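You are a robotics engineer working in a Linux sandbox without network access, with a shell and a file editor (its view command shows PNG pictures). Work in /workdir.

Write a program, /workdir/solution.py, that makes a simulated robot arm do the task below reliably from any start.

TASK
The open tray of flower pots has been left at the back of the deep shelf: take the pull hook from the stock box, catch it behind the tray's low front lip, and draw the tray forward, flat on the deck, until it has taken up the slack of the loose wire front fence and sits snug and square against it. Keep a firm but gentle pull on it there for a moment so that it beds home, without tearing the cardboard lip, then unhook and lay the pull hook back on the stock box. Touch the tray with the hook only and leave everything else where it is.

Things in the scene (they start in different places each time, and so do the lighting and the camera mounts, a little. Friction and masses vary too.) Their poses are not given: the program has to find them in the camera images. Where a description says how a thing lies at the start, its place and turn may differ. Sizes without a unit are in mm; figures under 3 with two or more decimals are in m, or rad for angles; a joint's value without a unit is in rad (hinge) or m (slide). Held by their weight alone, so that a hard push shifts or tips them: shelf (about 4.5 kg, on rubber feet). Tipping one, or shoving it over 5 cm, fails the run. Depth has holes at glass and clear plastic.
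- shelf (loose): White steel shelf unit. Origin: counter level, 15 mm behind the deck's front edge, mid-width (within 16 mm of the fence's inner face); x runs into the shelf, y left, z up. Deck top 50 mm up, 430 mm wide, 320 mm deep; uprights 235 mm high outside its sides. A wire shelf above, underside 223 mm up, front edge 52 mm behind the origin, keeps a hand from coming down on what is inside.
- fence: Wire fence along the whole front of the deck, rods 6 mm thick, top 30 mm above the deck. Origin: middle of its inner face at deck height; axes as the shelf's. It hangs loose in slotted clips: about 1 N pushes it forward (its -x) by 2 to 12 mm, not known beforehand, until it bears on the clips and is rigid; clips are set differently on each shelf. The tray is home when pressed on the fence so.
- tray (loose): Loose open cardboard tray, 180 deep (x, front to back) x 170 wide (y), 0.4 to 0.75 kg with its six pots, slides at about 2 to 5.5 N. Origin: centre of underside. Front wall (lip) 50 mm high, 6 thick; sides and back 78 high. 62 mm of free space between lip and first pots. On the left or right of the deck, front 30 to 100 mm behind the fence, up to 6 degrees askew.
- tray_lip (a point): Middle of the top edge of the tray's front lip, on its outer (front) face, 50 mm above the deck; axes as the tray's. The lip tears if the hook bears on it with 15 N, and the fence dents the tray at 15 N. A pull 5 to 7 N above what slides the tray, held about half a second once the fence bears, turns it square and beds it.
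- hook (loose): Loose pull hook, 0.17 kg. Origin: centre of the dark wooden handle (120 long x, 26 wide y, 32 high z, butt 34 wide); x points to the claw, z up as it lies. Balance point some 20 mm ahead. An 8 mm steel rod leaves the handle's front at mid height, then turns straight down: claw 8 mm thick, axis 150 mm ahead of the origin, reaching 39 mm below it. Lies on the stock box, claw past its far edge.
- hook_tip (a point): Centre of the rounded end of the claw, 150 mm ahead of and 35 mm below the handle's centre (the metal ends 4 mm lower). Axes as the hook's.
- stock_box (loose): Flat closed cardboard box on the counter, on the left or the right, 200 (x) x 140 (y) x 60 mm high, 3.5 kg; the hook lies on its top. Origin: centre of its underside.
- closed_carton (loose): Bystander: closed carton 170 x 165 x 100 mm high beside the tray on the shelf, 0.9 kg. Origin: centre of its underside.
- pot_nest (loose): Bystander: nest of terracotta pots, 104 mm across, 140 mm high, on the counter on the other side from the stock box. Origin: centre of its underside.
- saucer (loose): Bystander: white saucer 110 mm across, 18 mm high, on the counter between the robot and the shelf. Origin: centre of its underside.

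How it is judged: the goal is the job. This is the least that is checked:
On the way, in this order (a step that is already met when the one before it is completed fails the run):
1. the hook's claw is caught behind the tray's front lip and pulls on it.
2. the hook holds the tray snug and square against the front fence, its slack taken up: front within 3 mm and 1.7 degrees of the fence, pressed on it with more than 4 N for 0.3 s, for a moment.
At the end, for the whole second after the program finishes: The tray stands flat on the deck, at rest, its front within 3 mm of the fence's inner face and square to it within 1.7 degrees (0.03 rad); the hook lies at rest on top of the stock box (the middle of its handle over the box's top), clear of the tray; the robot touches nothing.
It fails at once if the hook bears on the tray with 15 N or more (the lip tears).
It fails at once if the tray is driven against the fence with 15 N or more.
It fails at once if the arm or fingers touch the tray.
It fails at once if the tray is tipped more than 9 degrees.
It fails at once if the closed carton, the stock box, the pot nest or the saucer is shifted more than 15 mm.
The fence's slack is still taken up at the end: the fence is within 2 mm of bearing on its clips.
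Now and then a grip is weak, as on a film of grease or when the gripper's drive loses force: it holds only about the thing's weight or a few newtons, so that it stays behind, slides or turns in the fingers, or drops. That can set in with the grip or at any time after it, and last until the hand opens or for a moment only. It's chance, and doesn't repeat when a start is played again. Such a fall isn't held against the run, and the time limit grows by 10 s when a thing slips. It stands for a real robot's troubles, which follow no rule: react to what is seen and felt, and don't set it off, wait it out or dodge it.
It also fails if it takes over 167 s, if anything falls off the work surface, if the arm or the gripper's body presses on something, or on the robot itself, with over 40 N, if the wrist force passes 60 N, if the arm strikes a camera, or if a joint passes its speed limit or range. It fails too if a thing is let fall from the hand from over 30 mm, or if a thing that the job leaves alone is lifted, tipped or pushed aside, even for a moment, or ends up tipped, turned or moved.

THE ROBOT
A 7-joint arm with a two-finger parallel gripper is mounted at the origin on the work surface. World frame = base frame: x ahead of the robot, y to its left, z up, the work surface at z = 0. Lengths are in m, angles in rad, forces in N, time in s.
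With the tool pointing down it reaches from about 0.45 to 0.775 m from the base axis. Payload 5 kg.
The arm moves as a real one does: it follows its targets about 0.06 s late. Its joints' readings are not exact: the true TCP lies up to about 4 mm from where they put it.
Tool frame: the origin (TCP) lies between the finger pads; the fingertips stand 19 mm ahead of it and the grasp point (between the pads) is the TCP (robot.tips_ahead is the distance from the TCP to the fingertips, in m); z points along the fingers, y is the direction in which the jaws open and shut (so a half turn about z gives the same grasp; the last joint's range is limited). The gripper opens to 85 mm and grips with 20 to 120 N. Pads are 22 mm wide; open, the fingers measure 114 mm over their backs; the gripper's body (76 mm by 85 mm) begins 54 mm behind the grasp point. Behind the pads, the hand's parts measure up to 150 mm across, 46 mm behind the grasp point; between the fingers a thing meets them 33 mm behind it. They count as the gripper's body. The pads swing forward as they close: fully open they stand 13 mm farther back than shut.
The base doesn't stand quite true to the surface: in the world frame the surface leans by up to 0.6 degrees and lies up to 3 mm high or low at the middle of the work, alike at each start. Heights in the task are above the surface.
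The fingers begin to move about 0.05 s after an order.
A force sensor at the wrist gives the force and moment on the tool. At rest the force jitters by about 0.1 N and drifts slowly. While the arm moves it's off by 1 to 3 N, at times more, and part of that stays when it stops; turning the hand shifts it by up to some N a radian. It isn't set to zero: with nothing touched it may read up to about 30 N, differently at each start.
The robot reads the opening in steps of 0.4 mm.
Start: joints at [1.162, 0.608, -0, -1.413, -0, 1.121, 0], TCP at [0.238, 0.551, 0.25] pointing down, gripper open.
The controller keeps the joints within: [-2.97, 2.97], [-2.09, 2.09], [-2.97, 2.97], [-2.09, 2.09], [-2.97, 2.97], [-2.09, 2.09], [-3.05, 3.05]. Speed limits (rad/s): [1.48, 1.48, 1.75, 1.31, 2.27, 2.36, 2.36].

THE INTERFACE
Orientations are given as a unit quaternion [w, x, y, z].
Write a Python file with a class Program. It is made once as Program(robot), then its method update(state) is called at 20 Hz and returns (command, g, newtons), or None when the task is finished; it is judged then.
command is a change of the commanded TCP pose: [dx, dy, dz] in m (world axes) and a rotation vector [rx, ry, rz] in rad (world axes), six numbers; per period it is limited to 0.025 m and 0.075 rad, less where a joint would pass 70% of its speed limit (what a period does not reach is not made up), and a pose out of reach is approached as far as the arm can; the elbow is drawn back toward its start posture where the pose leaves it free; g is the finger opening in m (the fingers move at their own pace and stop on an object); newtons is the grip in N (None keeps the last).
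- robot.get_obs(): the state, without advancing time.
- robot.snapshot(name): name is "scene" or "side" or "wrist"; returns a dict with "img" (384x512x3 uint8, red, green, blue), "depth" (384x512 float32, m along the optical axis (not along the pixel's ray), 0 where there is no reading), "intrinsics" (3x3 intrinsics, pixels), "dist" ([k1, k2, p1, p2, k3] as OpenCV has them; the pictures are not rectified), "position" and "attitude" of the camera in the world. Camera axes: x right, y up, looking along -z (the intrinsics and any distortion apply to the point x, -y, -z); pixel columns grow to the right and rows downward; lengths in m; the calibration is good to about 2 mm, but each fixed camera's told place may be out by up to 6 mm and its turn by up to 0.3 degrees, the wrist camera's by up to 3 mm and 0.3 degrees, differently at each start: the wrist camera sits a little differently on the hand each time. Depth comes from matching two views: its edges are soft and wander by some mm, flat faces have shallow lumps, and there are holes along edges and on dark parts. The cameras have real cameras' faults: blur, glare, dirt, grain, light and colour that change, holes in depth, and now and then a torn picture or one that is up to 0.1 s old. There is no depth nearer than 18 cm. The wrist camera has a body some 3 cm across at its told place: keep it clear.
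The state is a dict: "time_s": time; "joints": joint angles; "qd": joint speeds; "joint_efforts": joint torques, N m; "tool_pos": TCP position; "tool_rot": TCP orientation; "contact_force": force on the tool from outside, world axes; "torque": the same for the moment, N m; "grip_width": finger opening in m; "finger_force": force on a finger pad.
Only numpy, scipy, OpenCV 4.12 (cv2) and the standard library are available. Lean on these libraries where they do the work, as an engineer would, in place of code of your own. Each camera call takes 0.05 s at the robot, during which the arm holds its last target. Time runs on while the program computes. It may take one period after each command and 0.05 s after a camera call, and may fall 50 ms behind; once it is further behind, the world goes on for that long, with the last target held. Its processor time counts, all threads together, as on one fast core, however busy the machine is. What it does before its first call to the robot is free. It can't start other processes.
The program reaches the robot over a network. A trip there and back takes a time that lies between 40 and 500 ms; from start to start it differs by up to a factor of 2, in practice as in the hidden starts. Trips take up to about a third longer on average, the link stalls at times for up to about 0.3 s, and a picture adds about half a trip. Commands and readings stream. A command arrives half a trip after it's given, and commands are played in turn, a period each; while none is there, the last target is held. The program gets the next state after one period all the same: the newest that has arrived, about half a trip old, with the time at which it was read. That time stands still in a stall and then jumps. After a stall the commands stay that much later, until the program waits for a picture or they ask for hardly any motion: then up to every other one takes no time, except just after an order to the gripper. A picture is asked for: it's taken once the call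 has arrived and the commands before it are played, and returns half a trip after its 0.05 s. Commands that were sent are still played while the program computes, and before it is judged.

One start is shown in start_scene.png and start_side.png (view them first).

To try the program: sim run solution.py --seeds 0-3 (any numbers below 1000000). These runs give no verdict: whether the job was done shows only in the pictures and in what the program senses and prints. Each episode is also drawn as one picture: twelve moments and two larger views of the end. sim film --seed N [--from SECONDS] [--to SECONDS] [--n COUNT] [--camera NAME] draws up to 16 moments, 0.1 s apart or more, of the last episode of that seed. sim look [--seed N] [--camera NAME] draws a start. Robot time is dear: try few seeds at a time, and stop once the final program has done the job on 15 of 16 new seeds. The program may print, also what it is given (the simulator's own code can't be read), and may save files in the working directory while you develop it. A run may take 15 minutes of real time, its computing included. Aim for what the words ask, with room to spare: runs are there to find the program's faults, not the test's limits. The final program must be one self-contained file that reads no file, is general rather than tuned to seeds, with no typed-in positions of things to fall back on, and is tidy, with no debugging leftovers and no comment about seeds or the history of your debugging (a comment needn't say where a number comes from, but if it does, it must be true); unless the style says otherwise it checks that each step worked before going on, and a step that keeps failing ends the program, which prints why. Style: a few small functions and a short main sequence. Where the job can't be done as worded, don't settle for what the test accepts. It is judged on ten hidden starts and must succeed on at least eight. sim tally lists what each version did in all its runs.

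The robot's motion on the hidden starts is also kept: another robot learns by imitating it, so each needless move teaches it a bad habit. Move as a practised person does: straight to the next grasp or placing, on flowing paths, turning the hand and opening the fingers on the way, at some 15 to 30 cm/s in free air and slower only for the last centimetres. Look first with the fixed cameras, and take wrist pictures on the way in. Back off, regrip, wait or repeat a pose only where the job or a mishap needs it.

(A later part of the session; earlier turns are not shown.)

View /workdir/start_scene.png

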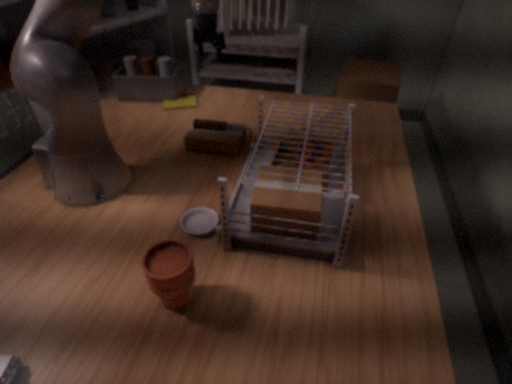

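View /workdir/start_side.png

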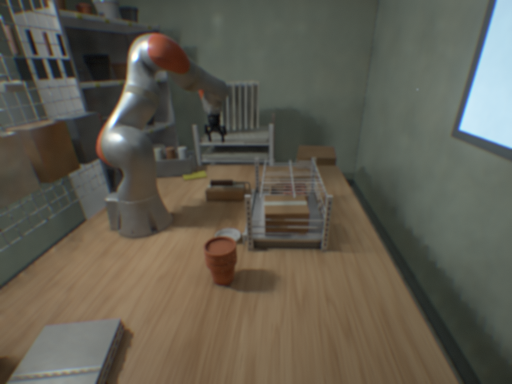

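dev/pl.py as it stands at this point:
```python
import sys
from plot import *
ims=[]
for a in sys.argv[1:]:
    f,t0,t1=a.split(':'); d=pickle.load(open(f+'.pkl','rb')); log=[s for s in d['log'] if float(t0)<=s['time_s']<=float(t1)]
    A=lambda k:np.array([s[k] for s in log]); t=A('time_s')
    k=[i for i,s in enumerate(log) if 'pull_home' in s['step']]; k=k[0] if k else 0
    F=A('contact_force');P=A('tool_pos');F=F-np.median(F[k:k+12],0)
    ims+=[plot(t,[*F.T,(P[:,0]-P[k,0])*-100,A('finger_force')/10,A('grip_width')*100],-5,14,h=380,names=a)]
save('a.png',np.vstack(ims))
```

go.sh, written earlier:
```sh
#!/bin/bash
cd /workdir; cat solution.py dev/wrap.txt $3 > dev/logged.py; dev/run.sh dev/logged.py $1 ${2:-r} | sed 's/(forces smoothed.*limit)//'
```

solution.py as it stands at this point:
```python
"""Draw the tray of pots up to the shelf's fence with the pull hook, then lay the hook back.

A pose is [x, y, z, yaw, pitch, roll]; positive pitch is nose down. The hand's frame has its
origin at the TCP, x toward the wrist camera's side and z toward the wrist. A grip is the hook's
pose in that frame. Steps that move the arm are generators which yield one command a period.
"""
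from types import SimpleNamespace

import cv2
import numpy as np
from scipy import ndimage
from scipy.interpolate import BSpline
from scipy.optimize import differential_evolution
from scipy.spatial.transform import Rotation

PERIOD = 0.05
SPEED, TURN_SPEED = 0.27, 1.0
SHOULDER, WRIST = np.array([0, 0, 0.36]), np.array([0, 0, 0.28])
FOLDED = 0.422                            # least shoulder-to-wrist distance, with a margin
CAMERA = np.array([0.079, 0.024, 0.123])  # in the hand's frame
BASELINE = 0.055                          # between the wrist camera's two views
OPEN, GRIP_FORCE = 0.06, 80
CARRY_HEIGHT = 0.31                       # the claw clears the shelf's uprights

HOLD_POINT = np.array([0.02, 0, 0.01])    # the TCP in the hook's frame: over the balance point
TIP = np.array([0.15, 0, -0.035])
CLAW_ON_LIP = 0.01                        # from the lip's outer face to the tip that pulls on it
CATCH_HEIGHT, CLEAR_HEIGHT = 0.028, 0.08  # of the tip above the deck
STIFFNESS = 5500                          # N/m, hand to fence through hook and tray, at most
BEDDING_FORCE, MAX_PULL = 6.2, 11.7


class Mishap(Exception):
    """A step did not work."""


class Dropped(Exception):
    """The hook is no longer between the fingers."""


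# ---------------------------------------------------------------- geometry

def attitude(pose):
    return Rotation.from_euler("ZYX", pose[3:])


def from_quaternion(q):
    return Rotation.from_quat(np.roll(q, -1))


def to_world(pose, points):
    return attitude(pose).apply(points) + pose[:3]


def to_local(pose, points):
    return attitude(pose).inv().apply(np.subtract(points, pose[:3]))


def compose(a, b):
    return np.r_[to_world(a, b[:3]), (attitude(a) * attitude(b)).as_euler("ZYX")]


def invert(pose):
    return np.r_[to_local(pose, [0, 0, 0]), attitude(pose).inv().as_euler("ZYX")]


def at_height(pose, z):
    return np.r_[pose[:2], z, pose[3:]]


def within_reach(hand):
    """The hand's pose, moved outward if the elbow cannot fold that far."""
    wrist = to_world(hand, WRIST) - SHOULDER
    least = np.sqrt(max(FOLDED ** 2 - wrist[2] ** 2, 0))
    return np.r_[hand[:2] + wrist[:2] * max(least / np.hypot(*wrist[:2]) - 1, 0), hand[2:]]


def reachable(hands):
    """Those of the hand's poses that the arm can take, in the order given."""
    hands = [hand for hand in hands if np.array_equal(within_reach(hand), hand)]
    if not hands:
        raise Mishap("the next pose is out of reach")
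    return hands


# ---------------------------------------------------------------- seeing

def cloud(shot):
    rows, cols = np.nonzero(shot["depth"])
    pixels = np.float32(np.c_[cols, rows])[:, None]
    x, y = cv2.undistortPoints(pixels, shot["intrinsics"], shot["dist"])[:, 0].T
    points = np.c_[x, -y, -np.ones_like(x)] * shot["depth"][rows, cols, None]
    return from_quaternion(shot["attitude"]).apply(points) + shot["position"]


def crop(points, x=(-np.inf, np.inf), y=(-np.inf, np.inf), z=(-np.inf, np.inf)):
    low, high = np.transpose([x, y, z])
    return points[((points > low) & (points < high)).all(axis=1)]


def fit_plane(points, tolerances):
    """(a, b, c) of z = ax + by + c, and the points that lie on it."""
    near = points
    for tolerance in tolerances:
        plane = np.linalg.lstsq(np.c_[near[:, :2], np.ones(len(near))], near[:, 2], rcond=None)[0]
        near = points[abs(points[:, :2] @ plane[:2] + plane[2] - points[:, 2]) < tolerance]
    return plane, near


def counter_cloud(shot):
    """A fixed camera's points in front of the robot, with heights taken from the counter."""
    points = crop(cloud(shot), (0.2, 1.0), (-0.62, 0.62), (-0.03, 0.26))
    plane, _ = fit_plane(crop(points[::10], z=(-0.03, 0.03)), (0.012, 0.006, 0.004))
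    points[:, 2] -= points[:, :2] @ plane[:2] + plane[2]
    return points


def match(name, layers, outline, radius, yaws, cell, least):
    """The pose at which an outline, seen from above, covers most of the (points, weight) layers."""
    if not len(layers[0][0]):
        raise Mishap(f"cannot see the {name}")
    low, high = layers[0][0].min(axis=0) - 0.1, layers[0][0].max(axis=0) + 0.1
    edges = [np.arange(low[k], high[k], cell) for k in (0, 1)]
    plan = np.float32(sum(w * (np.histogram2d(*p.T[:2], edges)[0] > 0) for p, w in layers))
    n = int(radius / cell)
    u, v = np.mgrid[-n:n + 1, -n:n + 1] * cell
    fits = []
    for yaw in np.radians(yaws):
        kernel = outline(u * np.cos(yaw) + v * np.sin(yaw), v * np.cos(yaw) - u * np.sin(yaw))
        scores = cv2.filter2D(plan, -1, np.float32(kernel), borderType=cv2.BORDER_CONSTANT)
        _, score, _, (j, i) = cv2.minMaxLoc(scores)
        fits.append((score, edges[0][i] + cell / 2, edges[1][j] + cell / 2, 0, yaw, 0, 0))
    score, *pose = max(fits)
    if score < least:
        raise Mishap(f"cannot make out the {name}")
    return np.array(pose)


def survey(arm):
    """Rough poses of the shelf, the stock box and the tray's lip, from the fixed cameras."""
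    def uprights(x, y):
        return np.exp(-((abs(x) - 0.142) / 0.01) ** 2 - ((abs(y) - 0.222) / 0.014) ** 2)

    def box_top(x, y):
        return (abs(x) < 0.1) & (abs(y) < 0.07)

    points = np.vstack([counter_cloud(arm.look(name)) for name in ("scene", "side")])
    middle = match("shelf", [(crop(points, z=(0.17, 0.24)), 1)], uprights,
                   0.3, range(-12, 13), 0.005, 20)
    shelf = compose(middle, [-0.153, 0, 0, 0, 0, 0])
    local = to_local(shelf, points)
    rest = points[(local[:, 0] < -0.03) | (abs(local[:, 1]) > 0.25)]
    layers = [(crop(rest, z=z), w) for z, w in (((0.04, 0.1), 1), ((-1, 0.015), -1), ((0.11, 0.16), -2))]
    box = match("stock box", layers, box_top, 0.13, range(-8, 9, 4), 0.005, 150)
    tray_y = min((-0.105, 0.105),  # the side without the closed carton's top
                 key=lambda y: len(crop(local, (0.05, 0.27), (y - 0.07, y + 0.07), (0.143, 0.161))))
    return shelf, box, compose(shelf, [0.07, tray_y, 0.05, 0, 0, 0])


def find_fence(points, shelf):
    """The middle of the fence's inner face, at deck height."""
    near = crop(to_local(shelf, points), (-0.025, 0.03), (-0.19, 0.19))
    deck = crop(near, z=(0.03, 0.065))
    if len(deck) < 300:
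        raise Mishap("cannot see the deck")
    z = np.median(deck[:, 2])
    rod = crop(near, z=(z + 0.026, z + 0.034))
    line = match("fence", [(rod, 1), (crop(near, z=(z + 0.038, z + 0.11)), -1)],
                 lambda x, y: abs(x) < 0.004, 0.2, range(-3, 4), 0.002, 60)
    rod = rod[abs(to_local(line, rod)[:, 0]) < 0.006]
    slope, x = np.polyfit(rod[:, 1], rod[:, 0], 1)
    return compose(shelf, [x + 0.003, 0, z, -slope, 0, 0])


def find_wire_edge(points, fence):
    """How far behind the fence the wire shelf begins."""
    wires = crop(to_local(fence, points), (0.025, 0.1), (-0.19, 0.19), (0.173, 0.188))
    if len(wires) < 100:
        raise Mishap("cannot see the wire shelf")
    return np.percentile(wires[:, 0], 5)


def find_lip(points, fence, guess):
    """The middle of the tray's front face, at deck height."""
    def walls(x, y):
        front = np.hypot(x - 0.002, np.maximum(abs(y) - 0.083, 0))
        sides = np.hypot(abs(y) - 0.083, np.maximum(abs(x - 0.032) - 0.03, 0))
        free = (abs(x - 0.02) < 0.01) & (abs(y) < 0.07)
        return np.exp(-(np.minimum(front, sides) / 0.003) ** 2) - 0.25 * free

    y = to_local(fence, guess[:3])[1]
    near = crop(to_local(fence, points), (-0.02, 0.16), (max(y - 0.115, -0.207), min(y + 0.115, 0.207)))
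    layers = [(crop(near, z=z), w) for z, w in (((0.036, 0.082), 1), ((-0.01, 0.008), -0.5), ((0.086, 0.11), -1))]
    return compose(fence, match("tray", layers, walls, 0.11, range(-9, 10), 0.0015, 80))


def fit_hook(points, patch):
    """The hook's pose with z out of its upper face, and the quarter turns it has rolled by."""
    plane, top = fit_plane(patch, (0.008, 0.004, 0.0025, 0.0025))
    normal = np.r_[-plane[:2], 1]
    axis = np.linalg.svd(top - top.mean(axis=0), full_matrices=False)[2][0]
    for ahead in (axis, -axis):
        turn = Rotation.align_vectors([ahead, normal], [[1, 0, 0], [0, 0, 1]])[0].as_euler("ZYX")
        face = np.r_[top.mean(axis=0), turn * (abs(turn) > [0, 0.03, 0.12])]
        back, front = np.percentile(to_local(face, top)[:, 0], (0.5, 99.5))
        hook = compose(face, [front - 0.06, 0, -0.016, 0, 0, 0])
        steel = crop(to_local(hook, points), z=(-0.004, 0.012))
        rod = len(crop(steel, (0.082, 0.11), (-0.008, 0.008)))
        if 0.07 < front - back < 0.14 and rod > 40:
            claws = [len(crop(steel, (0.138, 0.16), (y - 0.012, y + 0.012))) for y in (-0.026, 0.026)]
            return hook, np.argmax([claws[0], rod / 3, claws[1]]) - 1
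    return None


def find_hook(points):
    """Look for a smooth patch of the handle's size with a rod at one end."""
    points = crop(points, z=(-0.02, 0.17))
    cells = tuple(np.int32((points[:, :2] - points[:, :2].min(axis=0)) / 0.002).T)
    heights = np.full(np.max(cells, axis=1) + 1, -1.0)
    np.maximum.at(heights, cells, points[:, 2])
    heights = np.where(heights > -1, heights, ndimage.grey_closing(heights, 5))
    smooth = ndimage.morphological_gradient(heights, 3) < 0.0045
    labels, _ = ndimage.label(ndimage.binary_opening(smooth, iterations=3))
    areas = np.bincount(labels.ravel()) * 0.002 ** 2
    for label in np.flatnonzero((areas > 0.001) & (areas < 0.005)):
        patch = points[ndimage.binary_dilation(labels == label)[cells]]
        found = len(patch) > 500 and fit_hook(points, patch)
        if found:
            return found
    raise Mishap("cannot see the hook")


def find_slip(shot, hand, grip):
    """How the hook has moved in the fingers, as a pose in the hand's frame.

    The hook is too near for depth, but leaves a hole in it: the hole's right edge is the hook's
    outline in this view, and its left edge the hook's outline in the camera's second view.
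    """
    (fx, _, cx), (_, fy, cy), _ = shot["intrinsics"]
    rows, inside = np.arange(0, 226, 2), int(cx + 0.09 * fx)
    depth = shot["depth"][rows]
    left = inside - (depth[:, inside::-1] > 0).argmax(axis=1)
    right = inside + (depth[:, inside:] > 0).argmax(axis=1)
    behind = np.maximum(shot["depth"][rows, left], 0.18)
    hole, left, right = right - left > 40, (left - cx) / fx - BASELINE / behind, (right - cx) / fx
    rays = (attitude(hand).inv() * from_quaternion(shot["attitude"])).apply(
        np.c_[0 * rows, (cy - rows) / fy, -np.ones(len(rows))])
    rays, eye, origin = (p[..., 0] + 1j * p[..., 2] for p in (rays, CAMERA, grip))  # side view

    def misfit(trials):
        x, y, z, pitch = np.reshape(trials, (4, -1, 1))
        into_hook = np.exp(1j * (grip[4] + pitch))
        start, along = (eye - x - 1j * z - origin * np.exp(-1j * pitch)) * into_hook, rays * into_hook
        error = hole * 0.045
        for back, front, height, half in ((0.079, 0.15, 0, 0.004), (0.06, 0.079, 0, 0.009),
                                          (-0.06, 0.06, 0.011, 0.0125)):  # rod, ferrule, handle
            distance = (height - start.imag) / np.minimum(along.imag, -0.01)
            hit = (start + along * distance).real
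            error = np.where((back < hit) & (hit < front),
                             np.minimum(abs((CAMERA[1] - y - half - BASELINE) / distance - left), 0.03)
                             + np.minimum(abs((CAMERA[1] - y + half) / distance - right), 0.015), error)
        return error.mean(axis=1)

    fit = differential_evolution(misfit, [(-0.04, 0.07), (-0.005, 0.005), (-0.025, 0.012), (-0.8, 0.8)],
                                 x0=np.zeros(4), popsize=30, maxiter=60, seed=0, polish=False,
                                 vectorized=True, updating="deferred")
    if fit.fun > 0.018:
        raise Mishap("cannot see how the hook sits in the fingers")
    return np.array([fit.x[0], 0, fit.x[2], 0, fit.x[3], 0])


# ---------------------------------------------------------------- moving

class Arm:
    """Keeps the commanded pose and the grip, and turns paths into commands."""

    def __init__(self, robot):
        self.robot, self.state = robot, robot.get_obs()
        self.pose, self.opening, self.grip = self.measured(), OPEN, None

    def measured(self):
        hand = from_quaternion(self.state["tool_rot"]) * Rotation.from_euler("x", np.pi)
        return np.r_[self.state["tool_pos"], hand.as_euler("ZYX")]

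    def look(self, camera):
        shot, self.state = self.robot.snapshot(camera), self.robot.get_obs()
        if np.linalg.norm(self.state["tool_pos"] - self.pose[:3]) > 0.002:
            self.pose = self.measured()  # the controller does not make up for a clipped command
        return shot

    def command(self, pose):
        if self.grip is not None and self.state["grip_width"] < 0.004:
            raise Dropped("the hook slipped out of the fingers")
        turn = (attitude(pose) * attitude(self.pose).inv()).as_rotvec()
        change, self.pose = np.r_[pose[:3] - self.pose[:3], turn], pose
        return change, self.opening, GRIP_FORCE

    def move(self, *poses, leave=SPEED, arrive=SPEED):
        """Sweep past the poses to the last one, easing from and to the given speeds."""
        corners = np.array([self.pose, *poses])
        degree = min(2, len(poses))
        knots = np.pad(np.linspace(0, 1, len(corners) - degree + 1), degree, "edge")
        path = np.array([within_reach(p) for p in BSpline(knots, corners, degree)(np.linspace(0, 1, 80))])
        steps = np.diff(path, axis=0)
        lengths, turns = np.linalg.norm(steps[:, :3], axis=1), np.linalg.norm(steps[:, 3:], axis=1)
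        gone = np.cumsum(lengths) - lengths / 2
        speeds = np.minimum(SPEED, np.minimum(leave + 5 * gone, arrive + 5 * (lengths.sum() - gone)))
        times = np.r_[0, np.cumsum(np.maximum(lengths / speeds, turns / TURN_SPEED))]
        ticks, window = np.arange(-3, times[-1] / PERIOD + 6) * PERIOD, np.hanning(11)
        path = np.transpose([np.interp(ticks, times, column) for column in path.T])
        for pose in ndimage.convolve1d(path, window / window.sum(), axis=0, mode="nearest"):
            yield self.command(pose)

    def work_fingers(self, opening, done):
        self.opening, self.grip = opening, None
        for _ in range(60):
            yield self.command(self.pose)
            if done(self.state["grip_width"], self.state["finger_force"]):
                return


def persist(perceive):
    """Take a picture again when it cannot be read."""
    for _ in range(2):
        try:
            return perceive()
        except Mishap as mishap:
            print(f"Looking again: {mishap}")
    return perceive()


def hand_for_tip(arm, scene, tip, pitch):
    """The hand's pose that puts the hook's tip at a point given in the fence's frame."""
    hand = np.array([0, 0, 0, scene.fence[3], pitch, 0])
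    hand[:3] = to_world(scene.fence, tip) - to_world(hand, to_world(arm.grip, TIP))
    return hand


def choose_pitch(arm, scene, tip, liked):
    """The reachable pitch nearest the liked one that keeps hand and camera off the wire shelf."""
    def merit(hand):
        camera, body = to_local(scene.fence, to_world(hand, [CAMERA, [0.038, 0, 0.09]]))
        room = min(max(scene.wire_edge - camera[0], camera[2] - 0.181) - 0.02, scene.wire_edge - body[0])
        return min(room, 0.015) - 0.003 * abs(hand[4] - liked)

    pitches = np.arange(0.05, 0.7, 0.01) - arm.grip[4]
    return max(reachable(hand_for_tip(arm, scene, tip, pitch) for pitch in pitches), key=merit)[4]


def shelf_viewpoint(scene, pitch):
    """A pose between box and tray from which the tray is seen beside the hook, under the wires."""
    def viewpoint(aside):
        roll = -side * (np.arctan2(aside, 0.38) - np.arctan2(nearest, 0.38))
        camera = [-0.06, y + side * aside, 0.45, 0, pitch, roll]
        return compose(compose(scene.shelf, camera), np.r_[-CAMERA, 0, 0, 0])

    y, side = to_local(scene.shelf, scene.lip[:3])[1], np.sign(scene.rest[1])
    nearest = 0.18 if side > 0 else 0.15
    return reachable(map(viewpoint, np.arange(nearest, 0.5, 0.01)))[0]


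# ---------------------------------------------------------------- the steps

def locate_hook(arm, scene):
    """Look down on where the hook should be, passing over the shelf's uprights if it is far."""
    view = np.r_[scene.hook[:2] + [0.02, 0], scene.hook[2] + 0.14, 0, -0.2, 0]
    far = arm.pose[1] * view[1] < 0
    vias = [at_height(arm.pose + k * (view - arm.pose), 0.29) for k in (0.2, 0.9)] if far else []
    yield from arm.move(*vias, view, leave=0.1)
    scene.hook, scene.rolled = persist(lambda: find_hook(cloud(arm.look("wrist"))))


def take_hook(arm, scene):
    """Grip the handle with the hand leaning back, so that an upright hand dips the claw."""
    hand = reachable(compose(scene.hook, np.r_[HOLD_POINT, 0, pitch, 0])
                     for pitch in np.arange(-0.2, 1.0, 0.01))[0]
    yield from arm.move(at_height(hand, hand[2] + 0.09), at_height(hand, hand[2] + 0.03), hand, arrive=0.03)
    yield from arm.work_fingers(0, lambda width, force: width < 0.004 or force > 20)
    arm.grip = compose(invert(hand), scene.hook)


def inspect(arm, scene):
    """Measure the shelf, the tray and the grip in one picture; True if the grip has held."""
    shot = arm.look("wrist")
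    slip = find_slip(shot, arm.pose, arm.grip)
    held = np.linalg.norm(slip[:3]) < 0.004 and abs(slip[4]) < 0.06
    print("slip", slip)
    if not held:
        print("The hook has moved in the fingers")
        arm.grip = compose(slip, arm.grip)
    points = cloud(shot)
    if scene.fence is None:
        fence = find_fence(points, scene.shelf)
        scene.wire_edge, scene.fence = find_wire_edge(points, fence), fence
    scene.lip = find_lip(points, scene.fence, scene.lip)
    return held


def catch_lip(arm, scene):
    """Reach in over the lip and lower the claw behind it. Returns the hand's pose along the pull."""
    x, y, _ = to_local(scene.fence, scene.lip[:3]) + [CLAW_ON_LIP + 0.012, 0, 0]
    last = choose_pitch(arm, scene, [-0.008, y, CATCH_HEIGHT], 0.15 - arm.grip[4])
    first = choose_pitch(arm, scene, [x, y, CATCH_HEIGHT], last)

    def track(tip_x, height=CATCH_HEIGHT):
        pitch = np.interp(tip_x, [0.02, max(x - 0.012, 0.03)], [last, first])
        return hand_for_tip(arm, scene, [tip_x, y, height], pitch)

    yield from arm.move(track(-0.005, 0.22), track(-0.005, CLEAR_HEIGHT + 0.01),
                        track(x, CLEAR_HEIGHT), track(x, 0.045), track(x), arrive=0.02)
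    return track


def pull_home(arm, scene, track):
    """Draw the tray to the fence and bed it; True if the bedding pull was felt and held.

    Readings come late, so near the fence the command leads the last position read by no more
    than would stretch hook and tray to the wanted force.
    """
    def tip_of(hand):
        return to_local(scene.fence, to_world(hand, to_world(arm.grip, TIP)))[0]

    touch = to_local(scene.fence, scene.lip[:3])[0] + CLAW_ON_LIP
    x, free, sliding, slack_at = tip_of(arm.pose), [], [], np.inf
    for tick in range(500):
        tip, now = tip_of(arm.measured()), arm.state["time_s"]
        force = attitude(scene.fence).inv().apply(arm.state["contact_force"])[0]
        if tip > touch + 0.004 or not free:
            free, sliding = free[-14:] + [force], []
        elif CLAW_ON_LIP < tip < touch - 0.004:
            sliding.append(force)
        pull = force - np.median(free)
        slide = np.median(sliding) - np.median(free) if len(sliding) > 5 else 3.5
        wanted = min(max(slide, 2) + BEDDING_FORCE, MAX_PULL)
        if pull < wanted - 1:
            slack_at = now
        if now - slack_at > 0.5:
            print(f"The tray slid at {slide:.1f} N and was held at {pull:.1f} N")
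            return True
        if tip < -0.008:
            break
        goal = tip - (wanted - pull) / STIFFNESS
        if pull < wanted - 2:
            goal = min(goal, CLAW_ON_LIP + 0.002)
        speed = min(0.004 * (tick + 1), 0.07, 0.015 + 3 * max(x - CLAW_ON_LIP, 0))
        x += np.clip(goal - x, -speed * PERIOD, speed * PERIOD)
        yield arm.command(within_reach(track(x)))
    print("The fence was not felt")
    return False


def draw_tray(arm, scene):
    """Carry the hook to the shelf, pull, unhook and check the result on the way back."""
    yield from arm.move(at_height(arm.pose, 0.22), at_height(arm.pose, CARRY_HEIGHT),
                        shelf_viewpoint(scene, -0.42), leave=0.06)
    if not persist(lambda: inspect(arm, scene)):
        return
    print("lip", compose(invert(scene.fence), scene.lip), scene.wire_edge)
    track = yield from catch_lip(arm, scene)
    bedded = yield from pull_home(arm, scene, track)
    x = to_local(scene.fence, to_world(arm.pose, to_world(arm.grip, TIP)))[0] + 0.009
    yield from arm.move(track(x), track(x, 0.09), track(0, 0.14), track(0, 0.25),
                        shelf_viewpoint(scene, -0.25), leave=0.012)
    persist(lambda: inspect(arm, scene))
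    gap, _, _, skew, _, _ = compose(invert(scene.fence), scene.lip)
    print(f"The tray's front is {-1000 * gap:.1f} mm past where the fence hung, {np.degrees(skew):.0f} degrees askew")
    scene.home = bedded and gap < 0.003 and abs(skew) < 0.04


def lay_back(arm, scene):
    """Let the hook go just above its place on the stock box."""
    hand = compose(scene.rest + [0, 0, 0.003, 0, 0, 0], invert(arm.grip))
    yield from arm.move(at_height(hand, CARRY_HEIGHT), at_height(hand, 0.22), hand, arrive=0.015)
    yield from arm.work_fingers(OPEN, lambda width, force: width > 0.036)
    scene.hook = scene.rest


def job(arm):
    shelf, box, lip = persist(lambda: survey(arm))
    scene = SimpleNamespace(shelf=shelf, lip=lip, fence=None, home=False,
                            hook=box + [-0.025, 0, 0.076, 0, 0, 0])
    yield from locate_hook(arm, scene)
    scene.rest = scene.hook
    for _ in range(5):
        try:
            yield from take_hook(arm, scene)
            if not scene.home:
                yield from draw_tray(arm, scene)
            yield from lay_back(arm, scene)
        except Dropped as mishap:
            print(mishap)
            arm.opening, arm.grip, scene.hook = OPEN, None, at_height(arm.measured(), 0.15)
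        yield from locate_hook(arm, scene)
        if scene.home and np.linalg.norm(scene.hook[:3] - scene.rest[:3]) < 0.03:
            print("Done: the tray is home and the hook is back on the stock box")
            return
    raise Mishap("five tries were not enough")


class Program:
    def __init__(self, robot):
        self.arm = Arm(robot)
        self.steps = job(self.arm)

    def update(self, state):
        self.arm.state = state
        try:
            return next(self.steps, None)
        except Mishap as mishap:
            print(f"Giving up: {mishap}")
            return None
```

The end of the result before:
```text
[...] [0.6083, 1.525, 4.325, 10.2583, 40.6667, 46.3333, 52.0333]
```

```bash
cd /workdir; python3 - <<'E'
s=open('solution.py').read()
def rep(a,b):
    global s
    assert s.count(a)==1,a
    s=s.replace(a,b)
def block(a,b,t):
    global s
    s=s[:s.index(a)]+t+s[s.index(b):]
rep('''STIFFNESS = 5500                          # N/m, hand to fence through hook and tray, at most
BEDDING_FORCE, MAX_PULL = 6.2, 11.7''','''ARM_GIVE, HOOK_GIVE = 1.1e-4, 1.0e-4      # m/N at the tip; the joints' readings show only the first
BEDDING_FORCE, MAX_PULL = 6.3, 11.7''')
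block('def fit_hook','def find_hook','''def fit_hook(points, patch):
    """The hook's pose with z out of its upper face, and the quarter turns it has rolled by."""
    plane, top = fit_plane(patch, (0.008, 0.004, 0.0025, 0.0025))
    normal = np.r_[-plane[:2], 1]
    axis = np.linalg.svd(top - top.mean(axis=0), full_matrices=False)[2][0]
    for ahead in (axis, -axis):
        turn = Rotation.align_vectors([ahead, normal], [[1, 0, 0], [0, 0, 1]])[0].as_euler("ZYX")
        face = np.r_[top.mean(axis=0), turn * (abs(turn) > [0, 0.03, 0.12])]
        (back, right, _), (front, left, _) = np.percentile(to_local(face, top), (0.5, 99.5), axis=0)
        if not (0.07 < front - back < 0.14 and 0.017 < left - right < 0.04):
            return None
        hook = compose(face, [front - 0.06, 0, -0.016, 0, 0, 0])
        steel = crop(to_local(hook, points), z=(-0.003, 0.012))
        rod, around = (len(crop(steel, (0.082, 0.11), (-y, y))) for y in (0.008, 0.025))
        if rod > max(40, 0.6 * around):
            claws = [len(crop(steel, (0.138, 0.16), (y - 0.012, y + 0.012))) for y in (-0.026, 0.026)]
            rolled = np.argmax([claws[0], rod / 3, claws[1]]) - 1
            return compose(hook, [0, 0, 0.003 * abs(rolled), 0, 0, 0]), rolled
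    return None


''')
block('def pull_home','def draw_tray','''def pull_home(arm, scene, track):
    """Draw the tray to the fence and bed it; True if the bedding pull was felt and held.

    Readings come late, so near the fence the command leads the last position read by no more
    than would stretch arm and hook to the wanted force.
    """
    touch = to_local(scene.fence, scene.lip[:3])[0] + CLAW_ON_LIP
    x = start = tip_at(arm, scene, arm.pose)[0]
    free, sliding, trim, slack_at = [], [], 0, np.inf
    for tick in range(450):
        tip, _, height = tip_at(arm, scene, arm.measured())
        tip = start if height > CATCH_HEIGHT + 0.01 else tip
        if tip < -0.009 or not arm.firm:
            break
        force = attitude(scene.fence).inv().apply(arm.state["contact_force"])[0]
        if tip > touch + 0.004:
            free = free[-14:] + [force]
        elif CLAW_ON_LIP + 0.002 < tip < touch - 0.004:
            sliding.append(force)
        pull = force - np.median(free)
        slide = np.median(sliding) - np.median(free) if len(sliding) > 4 else scene.slide
        wanted = min(max(slide, 2) + BEDDING_FORCE, MAX_PULL)
        if pull < wanted - 1.2:
            slack_at = arm.state["time_s"]
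        elif arm.state["time_s"] - slack_at > 0.5:
            print(f"The tray slid at {slide:.1f} N and was held at {pull:.1f} N", tip)
            return True
        if pull > wanted - 3:
            trim = np.clip(trim + 0.03 * (wanted - pull), -2, 2)
        goal = tip - (wanted + trim) * ARM_GIVE - (wanted - pull) * HOOK_GIVE
        if pull < wanted - 3:
            goal = min(goal, CLAW_ON_LIP + 0.001)
        speed = min(0.004 * (tick + 1), 0.07, 0.015 + 3 * max(x - CLAW_ON_LIP, 0))
        x += np.clip(goal - x, -speed * PERIOD, speed * PERIOD)
        yield arm.command(within_reach(track(x)))
    print("The pull did not bed the tray")
    return False


''')
rep('def hand_for_tip','''def tip_at(arm, scene, hand):
    """Where the hook's tip is, in the fence's frame, for a pose of the hand."""
    return to_local(scene.fence, to_world(hand, to_world(arm.grip, TIP)))


def hand_for_tip''')
rep("to_local(scene.fence, to_world(arm.pose, to_world(arm.grip, TIP)))[0] + 0.009","tip_at(arm, scene, arm.pose)[0] + 0.009")
rep("self.pose, self.opening, self.grip = self.measured(), OPEN, None","""self.pose, self.opening = self.measured(), OPEN
        self.grip, self.firm = None, True""")
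rep('''        if self.grip is not None and self.state["grip_width"] < 0.004:
            raise Dropped("the hook slipped out of the fingers")
''','''        if self.grip is not None:
            self.firm &= self.state["finger_force"] > 20
            if self.state["grip_width"] < 0.004:
                raise Dropped("The hook slipped out of the fingers")
''')
rep("arm.grip = compose(invert(hand), scene.hook)","arm.grip, arm.firm = compose(invert(hand), scene.hook), True")
rep("home=False,","home=False, slide=3.5,")
open('solution.py','w').write(s)
E
sed -i "s/>160/>75/" dev/wrap.txt; dev/go.sh 2-3; cd dev; python3 pl.py r2:0:80 r3:0:80
```

View /workdir/dev/a.png

```text
seed 2: ran (29.43 s, 0.47 s of it while the program computed)
  peaks : {'wrist_N': 12.24, 'joint_speed': 0.63}
  printed:
    slip [0.0009 0.     0.0018 0.     0.0198 0.    ]
    lip [ 0.0598 -0.1052  0.     -0.0873  0.      0.    ] 0.051023310873684224
    The tray slid at 2.3 N and was held at 9.1 N 0.0032469103576036502
    slip [0.0011 0.     0.0023 0.     0.0314 0.    ]
    The tray's front is 4.3 mm past where the fence hung, 0 degrees askew
    Done: the tray is home and the hook is back on the stock box
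seed 3: ran (29.7 s, 0.52 s of it while the program computed)
  peaks : {'wrist_N': 12.63, 'joint_speed': 0.68}
  printed:
    slip [ 0.0008  0.      0.0007  0.     -0.0307  0.    ]
    lip [ 0.038  -0.1029  0.     -0.0698  0.      0.    ] 0.04516451291801898
    The tray slid at 1.5 N and was held at 8.7 N -2.8443107385530386e-06
    slip [ 0.001   0.      0.0011  0.     -0.0157  0.    ]
    The tray's front is 5.4 mm past where the fence hung, 0 degrees askew
    Done: the tray is home and the hook is back on the stock box
seed 2 drawn, picture: /workdir/pics/film_32_2.png
seed 3 drawn, picture: /workdir/pics/film_32_3.png
2 run
```

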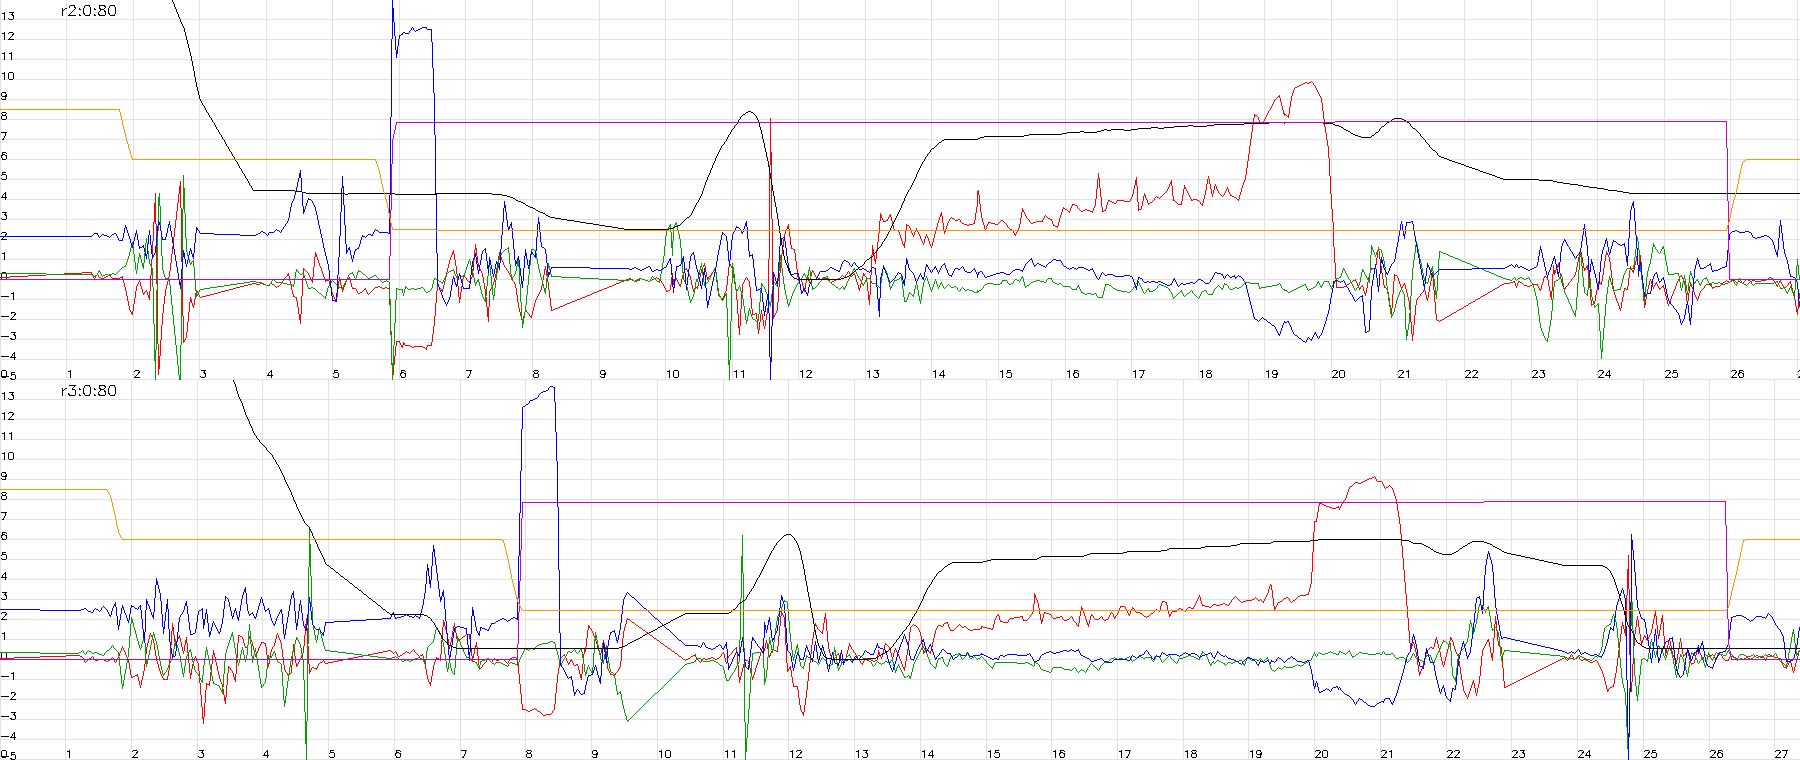

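```bash
cd /workdir; cat > dev/ed.py <<'E'
s=open('/workdir/solution.py').read()
def rep(a,b):
    global s
    assert s.count(a)==1,a
    s=s.replace(a,b)
def block(a,b,t):
    global s
    s=s[:s.index(a)]+t+s[s.index(b):]
def done(): open('/workdir/solution.py','w').write(s)
E
cd dev; python3 - <<'E'
from ed import *
rep("free, sliding, trim, slack_at = [], [], 0, np.inf","free, sliding, trim, hold_time, hold_tip = [], [], 0, np.inf, start")
rep('''        if pull < wanted - 1.2:
            slack_at = arm.state["time_s"]
        elif arm.state["time_s"] - slack_at > 0.5:''','''        if pull < wanted - 1.2 or tip < hold_tip - 0.0004:
            hold_time, hold_tip = arm.state["time_s"], tip
        elif arm.state["time_s"] - hold_time > 0.5:''')
rep('''0.07, 0.015 + 3 * max(x - CLAW_ON_LIP, 0))
        x += np.clip(goal - x,''','''0.07, 0.004 + 5 * max(x - CLAW_ON_LIP - 0.001, 0))
        x += np.clip(0.6 * (goal - x),''')
rep("trim + 0.03 *","trim + 0.02 *")
rep('''        slide = np.median(sliding) - np.median(free) if len(sliding) > 4 else scene.slide
        wanted = min(max(slide, 2)''','''        if len(sliding) > 4:
            scene.slide = np.median(sliding) - np.median(free)
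        wanted = min(max(scene.slide, 2)''')
rep("{slide:.1f}","{scene.slide:.1f}")
block('def locate_hook','def inspect','''def locate_hook(arm, scene, pitch=-0.2):
    """Look down on where the hook should be, passing over the shelf's uprights if it is far."""
    view = np.r_[scene.hook[:3] + [0.02, 0, 0.14], 0, pitch, 0]
    far = np.ptp([arm.pose[1], view[1]]) > 0.1 and min(arm.pose[1], view[1]) < 0.2
    vias = [at_height(arm.pose + k * (view - arm.pose), 0.29) for k in (0.2, 0.9)] if far else []
    yield from arm.move(*vias, view, leave=0.1)
    scene.hook, scene.rolled = persist(lambda: find_hook(cloud(arm.look("wrist"))))
    print("hook", scene.hook, scene.rolled)


def locate_fallen_hook(arm, scene):
    """Look where the hook left the fingers, then on the stock box."""
    lost_at = compose(arm.measured(), arm.grip)
    arm.opening, arm.grip = OPEN, None
    if np.linalg.norm(lost_at[:2] - scene.rest[:2]) > 0.03 or lost_at[2] > 0.15:
        scene.hook = at_height(lost_at, 0.16)
        with contextlib.suppress(Mishap):
            return (yield from locate_hook(arm, scene, -0.1))
    scene.hook = scene.rest
    yield from locate_hook(arm, scene)


def take_hook(arm, scene):
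    """Grip the handle with the hand leaning back, so that an upright hand dips the claw."""
    hand = reachable(compose(scene.hook, np.r_[HOLD_POINT, 0, pitch - scene.hook[4], 0])
                     for pitch in np.arange(-0.2, 0.6, 0.01))[0]
    yield from arm.move(at_height(hand, arm.pose[2] - 0.04), at_height(hand, hand[2] + 0.03), hand, arrive=0.03)
    yield from arm.work_fingers(0, lambda width, force: width < 0.004 or force > 2)
    arm.grip, arm.firm = compose(invert(hand), scene.hook), True


''')
rep("width < 0.004 or force > 2)","width < 0.004 or force > 20)")
rep("for _ in range(60):","for _ in range(30):")
rep('''    held = np.linalg.norm(slip[:3]) < 0.004 and abs(slip[4]) < 0.06
    print("slip", slip)
    if not held:
        print("The hook has moved in the fingers")
        arm.grip = compose(slip, arm.grip)
''','''    print("slip", slip)
    if np.linalg.norm(slip[:3]) > 0.0045 or slip[2] < -0.001 or abs(slip[4]) > 0.07:
        print("The hook has moved in the fingers")
        arm.grip, arm.firm = compose(slip, arm.grip), False
''')
rep('''scene.lip)
    return held
''','''scene.lip)
''')
rep("the tray and the grip in one picture; True if the grip has held.","the tray and the grip in one picture.")
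block('def draw_tray','class Program','''def unhook(arm, scene, track):
    x = tip_at(arm, scene, arm.pose)[0] + 0.009
    yield from arm.move(track(x), track(x, 0.09), track(0, 0.14), track(0, 0.25),
                        shelf_viewpoint(scene, -0.25), leave=0.012)


def carry_to_shelf(arm, scene):
    low = arm.pose[2] + 0.02
    for command in arm.move(at_height(arm.pose, 0.22), at_height(arm.pose, CARRY_HEIGHT),
                            shelf_viewpoint(scene, -0.42), leave=0.06):
        yield command
        if not arm.firm and arm.pose[2] < low:
            raise Dropped("The grip is weak: letting go to grip again")


def draw_tray(arm, scene):
    """Pull the tray home if the grip has held, and check the result on the way back."""
    yield from carry_to_shelf(arm, scene)
    persist(lambda: inspect(arm, scene))
    if not arm.firm:
        return
    print("lip", compose(invert(scene.fence), scene.lip), scene.wire_edge)
    track = yield from catch_lip(arm, scene)
    bedded = yield from pull_home(arm, scene, track)
    yield from unhook(arm, scene, track)
    persist(lambda: inspect(arm, scene))
    gap, _, _, skew, _, _ = compose(invert(scene.fence), scene.lip)
    print(f"The tray's front is {-1000 * gap:.1f} mm past where the fence hung, {np.degrees(skew):.0f} degrees askew")
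    scene.home = bedded and gap < 0.003 and abs(skew) < 0.04


def lay_back(arm, scene):
    """Let the hook go just above its place on the stock box, a little higher if the grip is in doubt."""
    hand = compose(scene.rest + [0, 0, 0.003 if arm.firm else 0.01, 0, 0, 0], invert(arm.grip))
    rise = [at_height(arm.pose, z) for z in (0.22, CARRY_HEIGHT)] if arm.pose[2] < 0.22 else []
    yield from arm.move(*rise, at_height(hand, CARRY_HEIGHT), at_height(hand, 0.22), hand,
                        leave=0.06 if rise else SPEED, arrive=0.015)
    yield from arm.work_fingers(OPEN, lambda width, force: width > 0.036)
    scene.hook = scene.rest


def job(arm):
    shelf, box, lip = persist(lambda: survey(arm))
    scene = SimpleNamespace(shelf=shelf, lip=lip, fence=None, home=False, slide=3.5,
                            hook=box + [-0.025, 0, 0.076, 0, 0, 0])
    yield from locate_hook(arm, scene)
    scene.rest = scene.hook
    for _ in range(5):
        try:
            yield from take_hook(arm, scene)
            if not scene.home and not scene.rolled and arm.grip[4] > -0.05:
                yield from draw_tray(arm, scene)
            yield from lay_back(arm, scene)
            yield from locate_hook(arm, scene)
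        except Dropped as mishap:
            print(mishap)
            yield from locate_fallen_hook(arm, scene)
        if scene.home and np.linalg.norm(scene.hook[:3] - scene.rest[:3]) < 0.03:
            print("Done: the tray is home and the hook is back on the stock box")
            return
    raise Mishap("five tries were not enough")


''')
rep("from types import","import contextlib\nfrom types import")
done()
E
./go.sh 9-15; python3 pl.py r9:8:80 r11:8:80 r12:8:80 r14:8:80
```

View /workdir/dev/a.png

```text
seed 9: ran (48.11 s, 0.67 s of it while the program computed)
  peaks : {'wrist_N': 20.85, 'joint_speed': 0.66}
  printed:
    hook [0.3412 0.287  0.0699 0.0873 0.     0.    ] 0
    slip [-0.0021  0.     -0.0071  0.      0.0068  0.    ]
    The hook has moved in the fingers
    hook [0.3418 0.286  0.0699 0.0886 0.     0.    ] 0
    The hook slipped out of the fingers
    hook [0.3417 0.2852 0.0699 0.0852 0.     0.    ] 0
    slip [0.0003 0.     0.0027 0.     0.0192 0.    ]
    lip [0.0666 0.093  0.     0.0873 0.     0.    ] 0.04941391057359725
    The tray slid at 2.5 N and was held at 9.5 N 0.00032557152379931076
    slip [0.0006 0.     0.0026 0.     0.0218 0.    ]
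    The tray's front is 4.9 mm past where the fence hung, 0 degrees askew
    hook [0.3416 0.2859 0.07   0.0894 0.     0.    ] 0
    Done: the tray is home and the hook is back on the stock box
seed 10: ran (32.58 s, 0.54 s of it while the program computed)
  peaks : {'wrist_N': 19.88, 'joint_speed': 0.52}
  printed:
    hook [ 0.3576  0.2624  0.0676 -0.0512  0.      0.    ] 0
    slip [0.001  0.     0.0015 0.     0.0069 0.    ]
    lip [ 0.0545 -0.1138  0.      0.0698  0.      0.    ] 0.048036414728380404
    The tray slid at 1.6 N and was held at 9.2 N 0.002017391057752726
    slip [0.0011 0.     0.0018 0.     0.0144 0.    ]
    The tray's front is 3.5 mm past where the fence hung, 0 degrees askew
    hook [ 0.3577  0.2647  0.0678 -0.0427  0.      0.    ] 0
    Done: the tray is home and the hook is back on the stock box
seed 11: ran (33.94 s, 0.53 s of it while the program computed)
  peaks : {'wrist_N': 15.06, 'joint_speed': 0.55}
  printed:
    hook [ 0.3167  0.3792  0.0668 -0.018   0.      0.    ] 0
    slip [0.0014 0.     0.0036 0.     0.0343 0.    ]
    lip [ 0.0528  0.0994  0.     -0.0698  0.      0.    ] 0.049502769729762745
    The tray slid at 1.4 N and was held at 8.2 N -0.000966846169119119
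    slip [0.0009 0.     0.003  0.     0.0218 0.    ]
    The tray's front is 6.5 mm past where the fence hung, 0 degrees askew
    hook [ 0.3161  0.3778  0.0671 -0.0134  0.      0.    ] 0
    Done: the tray is home and the hook is back on the stock box
seed 12: ran (36.89 s, 0.52 s of it while the program computed)
  peaks : {'wrist_N': 12.24, 'joint_speed': 0.69}
  printed:
    hook [ 0.3673  0.4428  0.0711 -0.1315  0.      0.    ] 0
    slip [0.001  0.     0.0021 0.     0.024  0.    ]
    lip [ 0.0362 -0.0955  0.     -0.0698  0.      0.    ] 0.04496161445526847
    The tray slid at 2.8 N and was held at 8.6 N -0.003145546886578948
    slip [0.0016 0.     0.0018 0.     0.0209 0.    ]
    The tray's front is 9.7 mm past where the fence hung, 0 degrees askew
    hook [ 0.3675  0.4436  0.0714 -0.1421  0.      0.    ] 0
    Done: the tray is home and the hook is back on the stock box
seed 13: ran (33.65 s, 0.52 s of it while the program computed)
  peaks : {'wrist_N': 15.12, 'joint_speed': 0.5}
  printed:
    hook [0.338  0.3964 0.0691 0.0709 0.     0.    ] 0
    slip [0.0007 0.     0.0032 0.     0.0116 0.    ]
    lip [ 0.074  -0.1062  0.     -0.1047  0.      0.    ] 0.051170605397041435
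    The tray slid at 2.3 N and was held at 9.9 N 0.002545473040307917
    slip [0.0011 0.     0.0036 0.     0.0247 0.    ]
    The tray's front is 2.3 mm past where the fence hung, 0 degrees askew
    hook [0.3377 0.3946 0.0694 0.0693 0.     0.    ] 0
    Done: the tray is home and the hook is back on the stock box
seed 14: ran (33.84 s, 0.55 s of it while the program computed)
  peaks : {'wrist_N': 17.77, 'joint_speed': 0.51}
  printed:
    hook [ 0.4015 -0.2719  0.0681  0.009   0.      0.    ] 0
    slip [0.0018 0.     0.0027 0.     0.0256 0.    ]
    lip [0.0621 0.1043 0.     0.0524 0.     0.    ] 0.04522991380308181
    The tray slid at 2.1 N and was held at 9.7 N -0.006146635615083887
    slip [0.0018 0.     0.0027 0.     0.0261 0.    ]
    The tray's front is 10.8 mm past where the fence hung, 0 degrees askew
    hook [ 0.402  -0.2718  0.0683  0.0049  0.      0.    ] 0
    Done: the tray is home and the hook is back on the stock box
seed 15: ran (30.38 s, 0.53 s of it while the program computed)
  peaks : {'wrist_N': 17.13, 'joint_speed': 0.65}
  printed:
    hook [0.3751 0.2787 0.0711 0.0596 0.     0.    ] 0
    slip [0.0016 0.     0.0017 0.     0.0187 0.    ]
    lip [ 0.0683  0.1005  0.     -0.0175  0.      0.    ] 0.0463161362778216
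    The tray slid at 1.5 N and was held at 9.9 N 0.0033567711752676573
    slip [0.0009 0.     0.002  0.     0.0218 0.    ]
    The tray's front is 3.0 mm past where the fence hung, 0 degrees askew
    hook [0.3745 0.282  0.0713 0.0637 0.     0.    ] 0
    Done: the tray is home and the hook is back on the stock box
seed 9 drawn, picture: /workdir/pics/film_39_9.png
seed 10 drawn, picture: /workdir/pics/film_39_10.png
seed 11 drawn, picture: /workdir/pics/film_39_11.png
seed 12 drawn, picture: /workdir/pics/film_39_12.png
seed 13 drawn, picture: /workdir/pics/film_39_13.png
seed 14 drawn, picture: /workdir/pics/film_39_14.png
seed 15 drawn, picture: /workdir/pics/film_39_15.png
7 run
```

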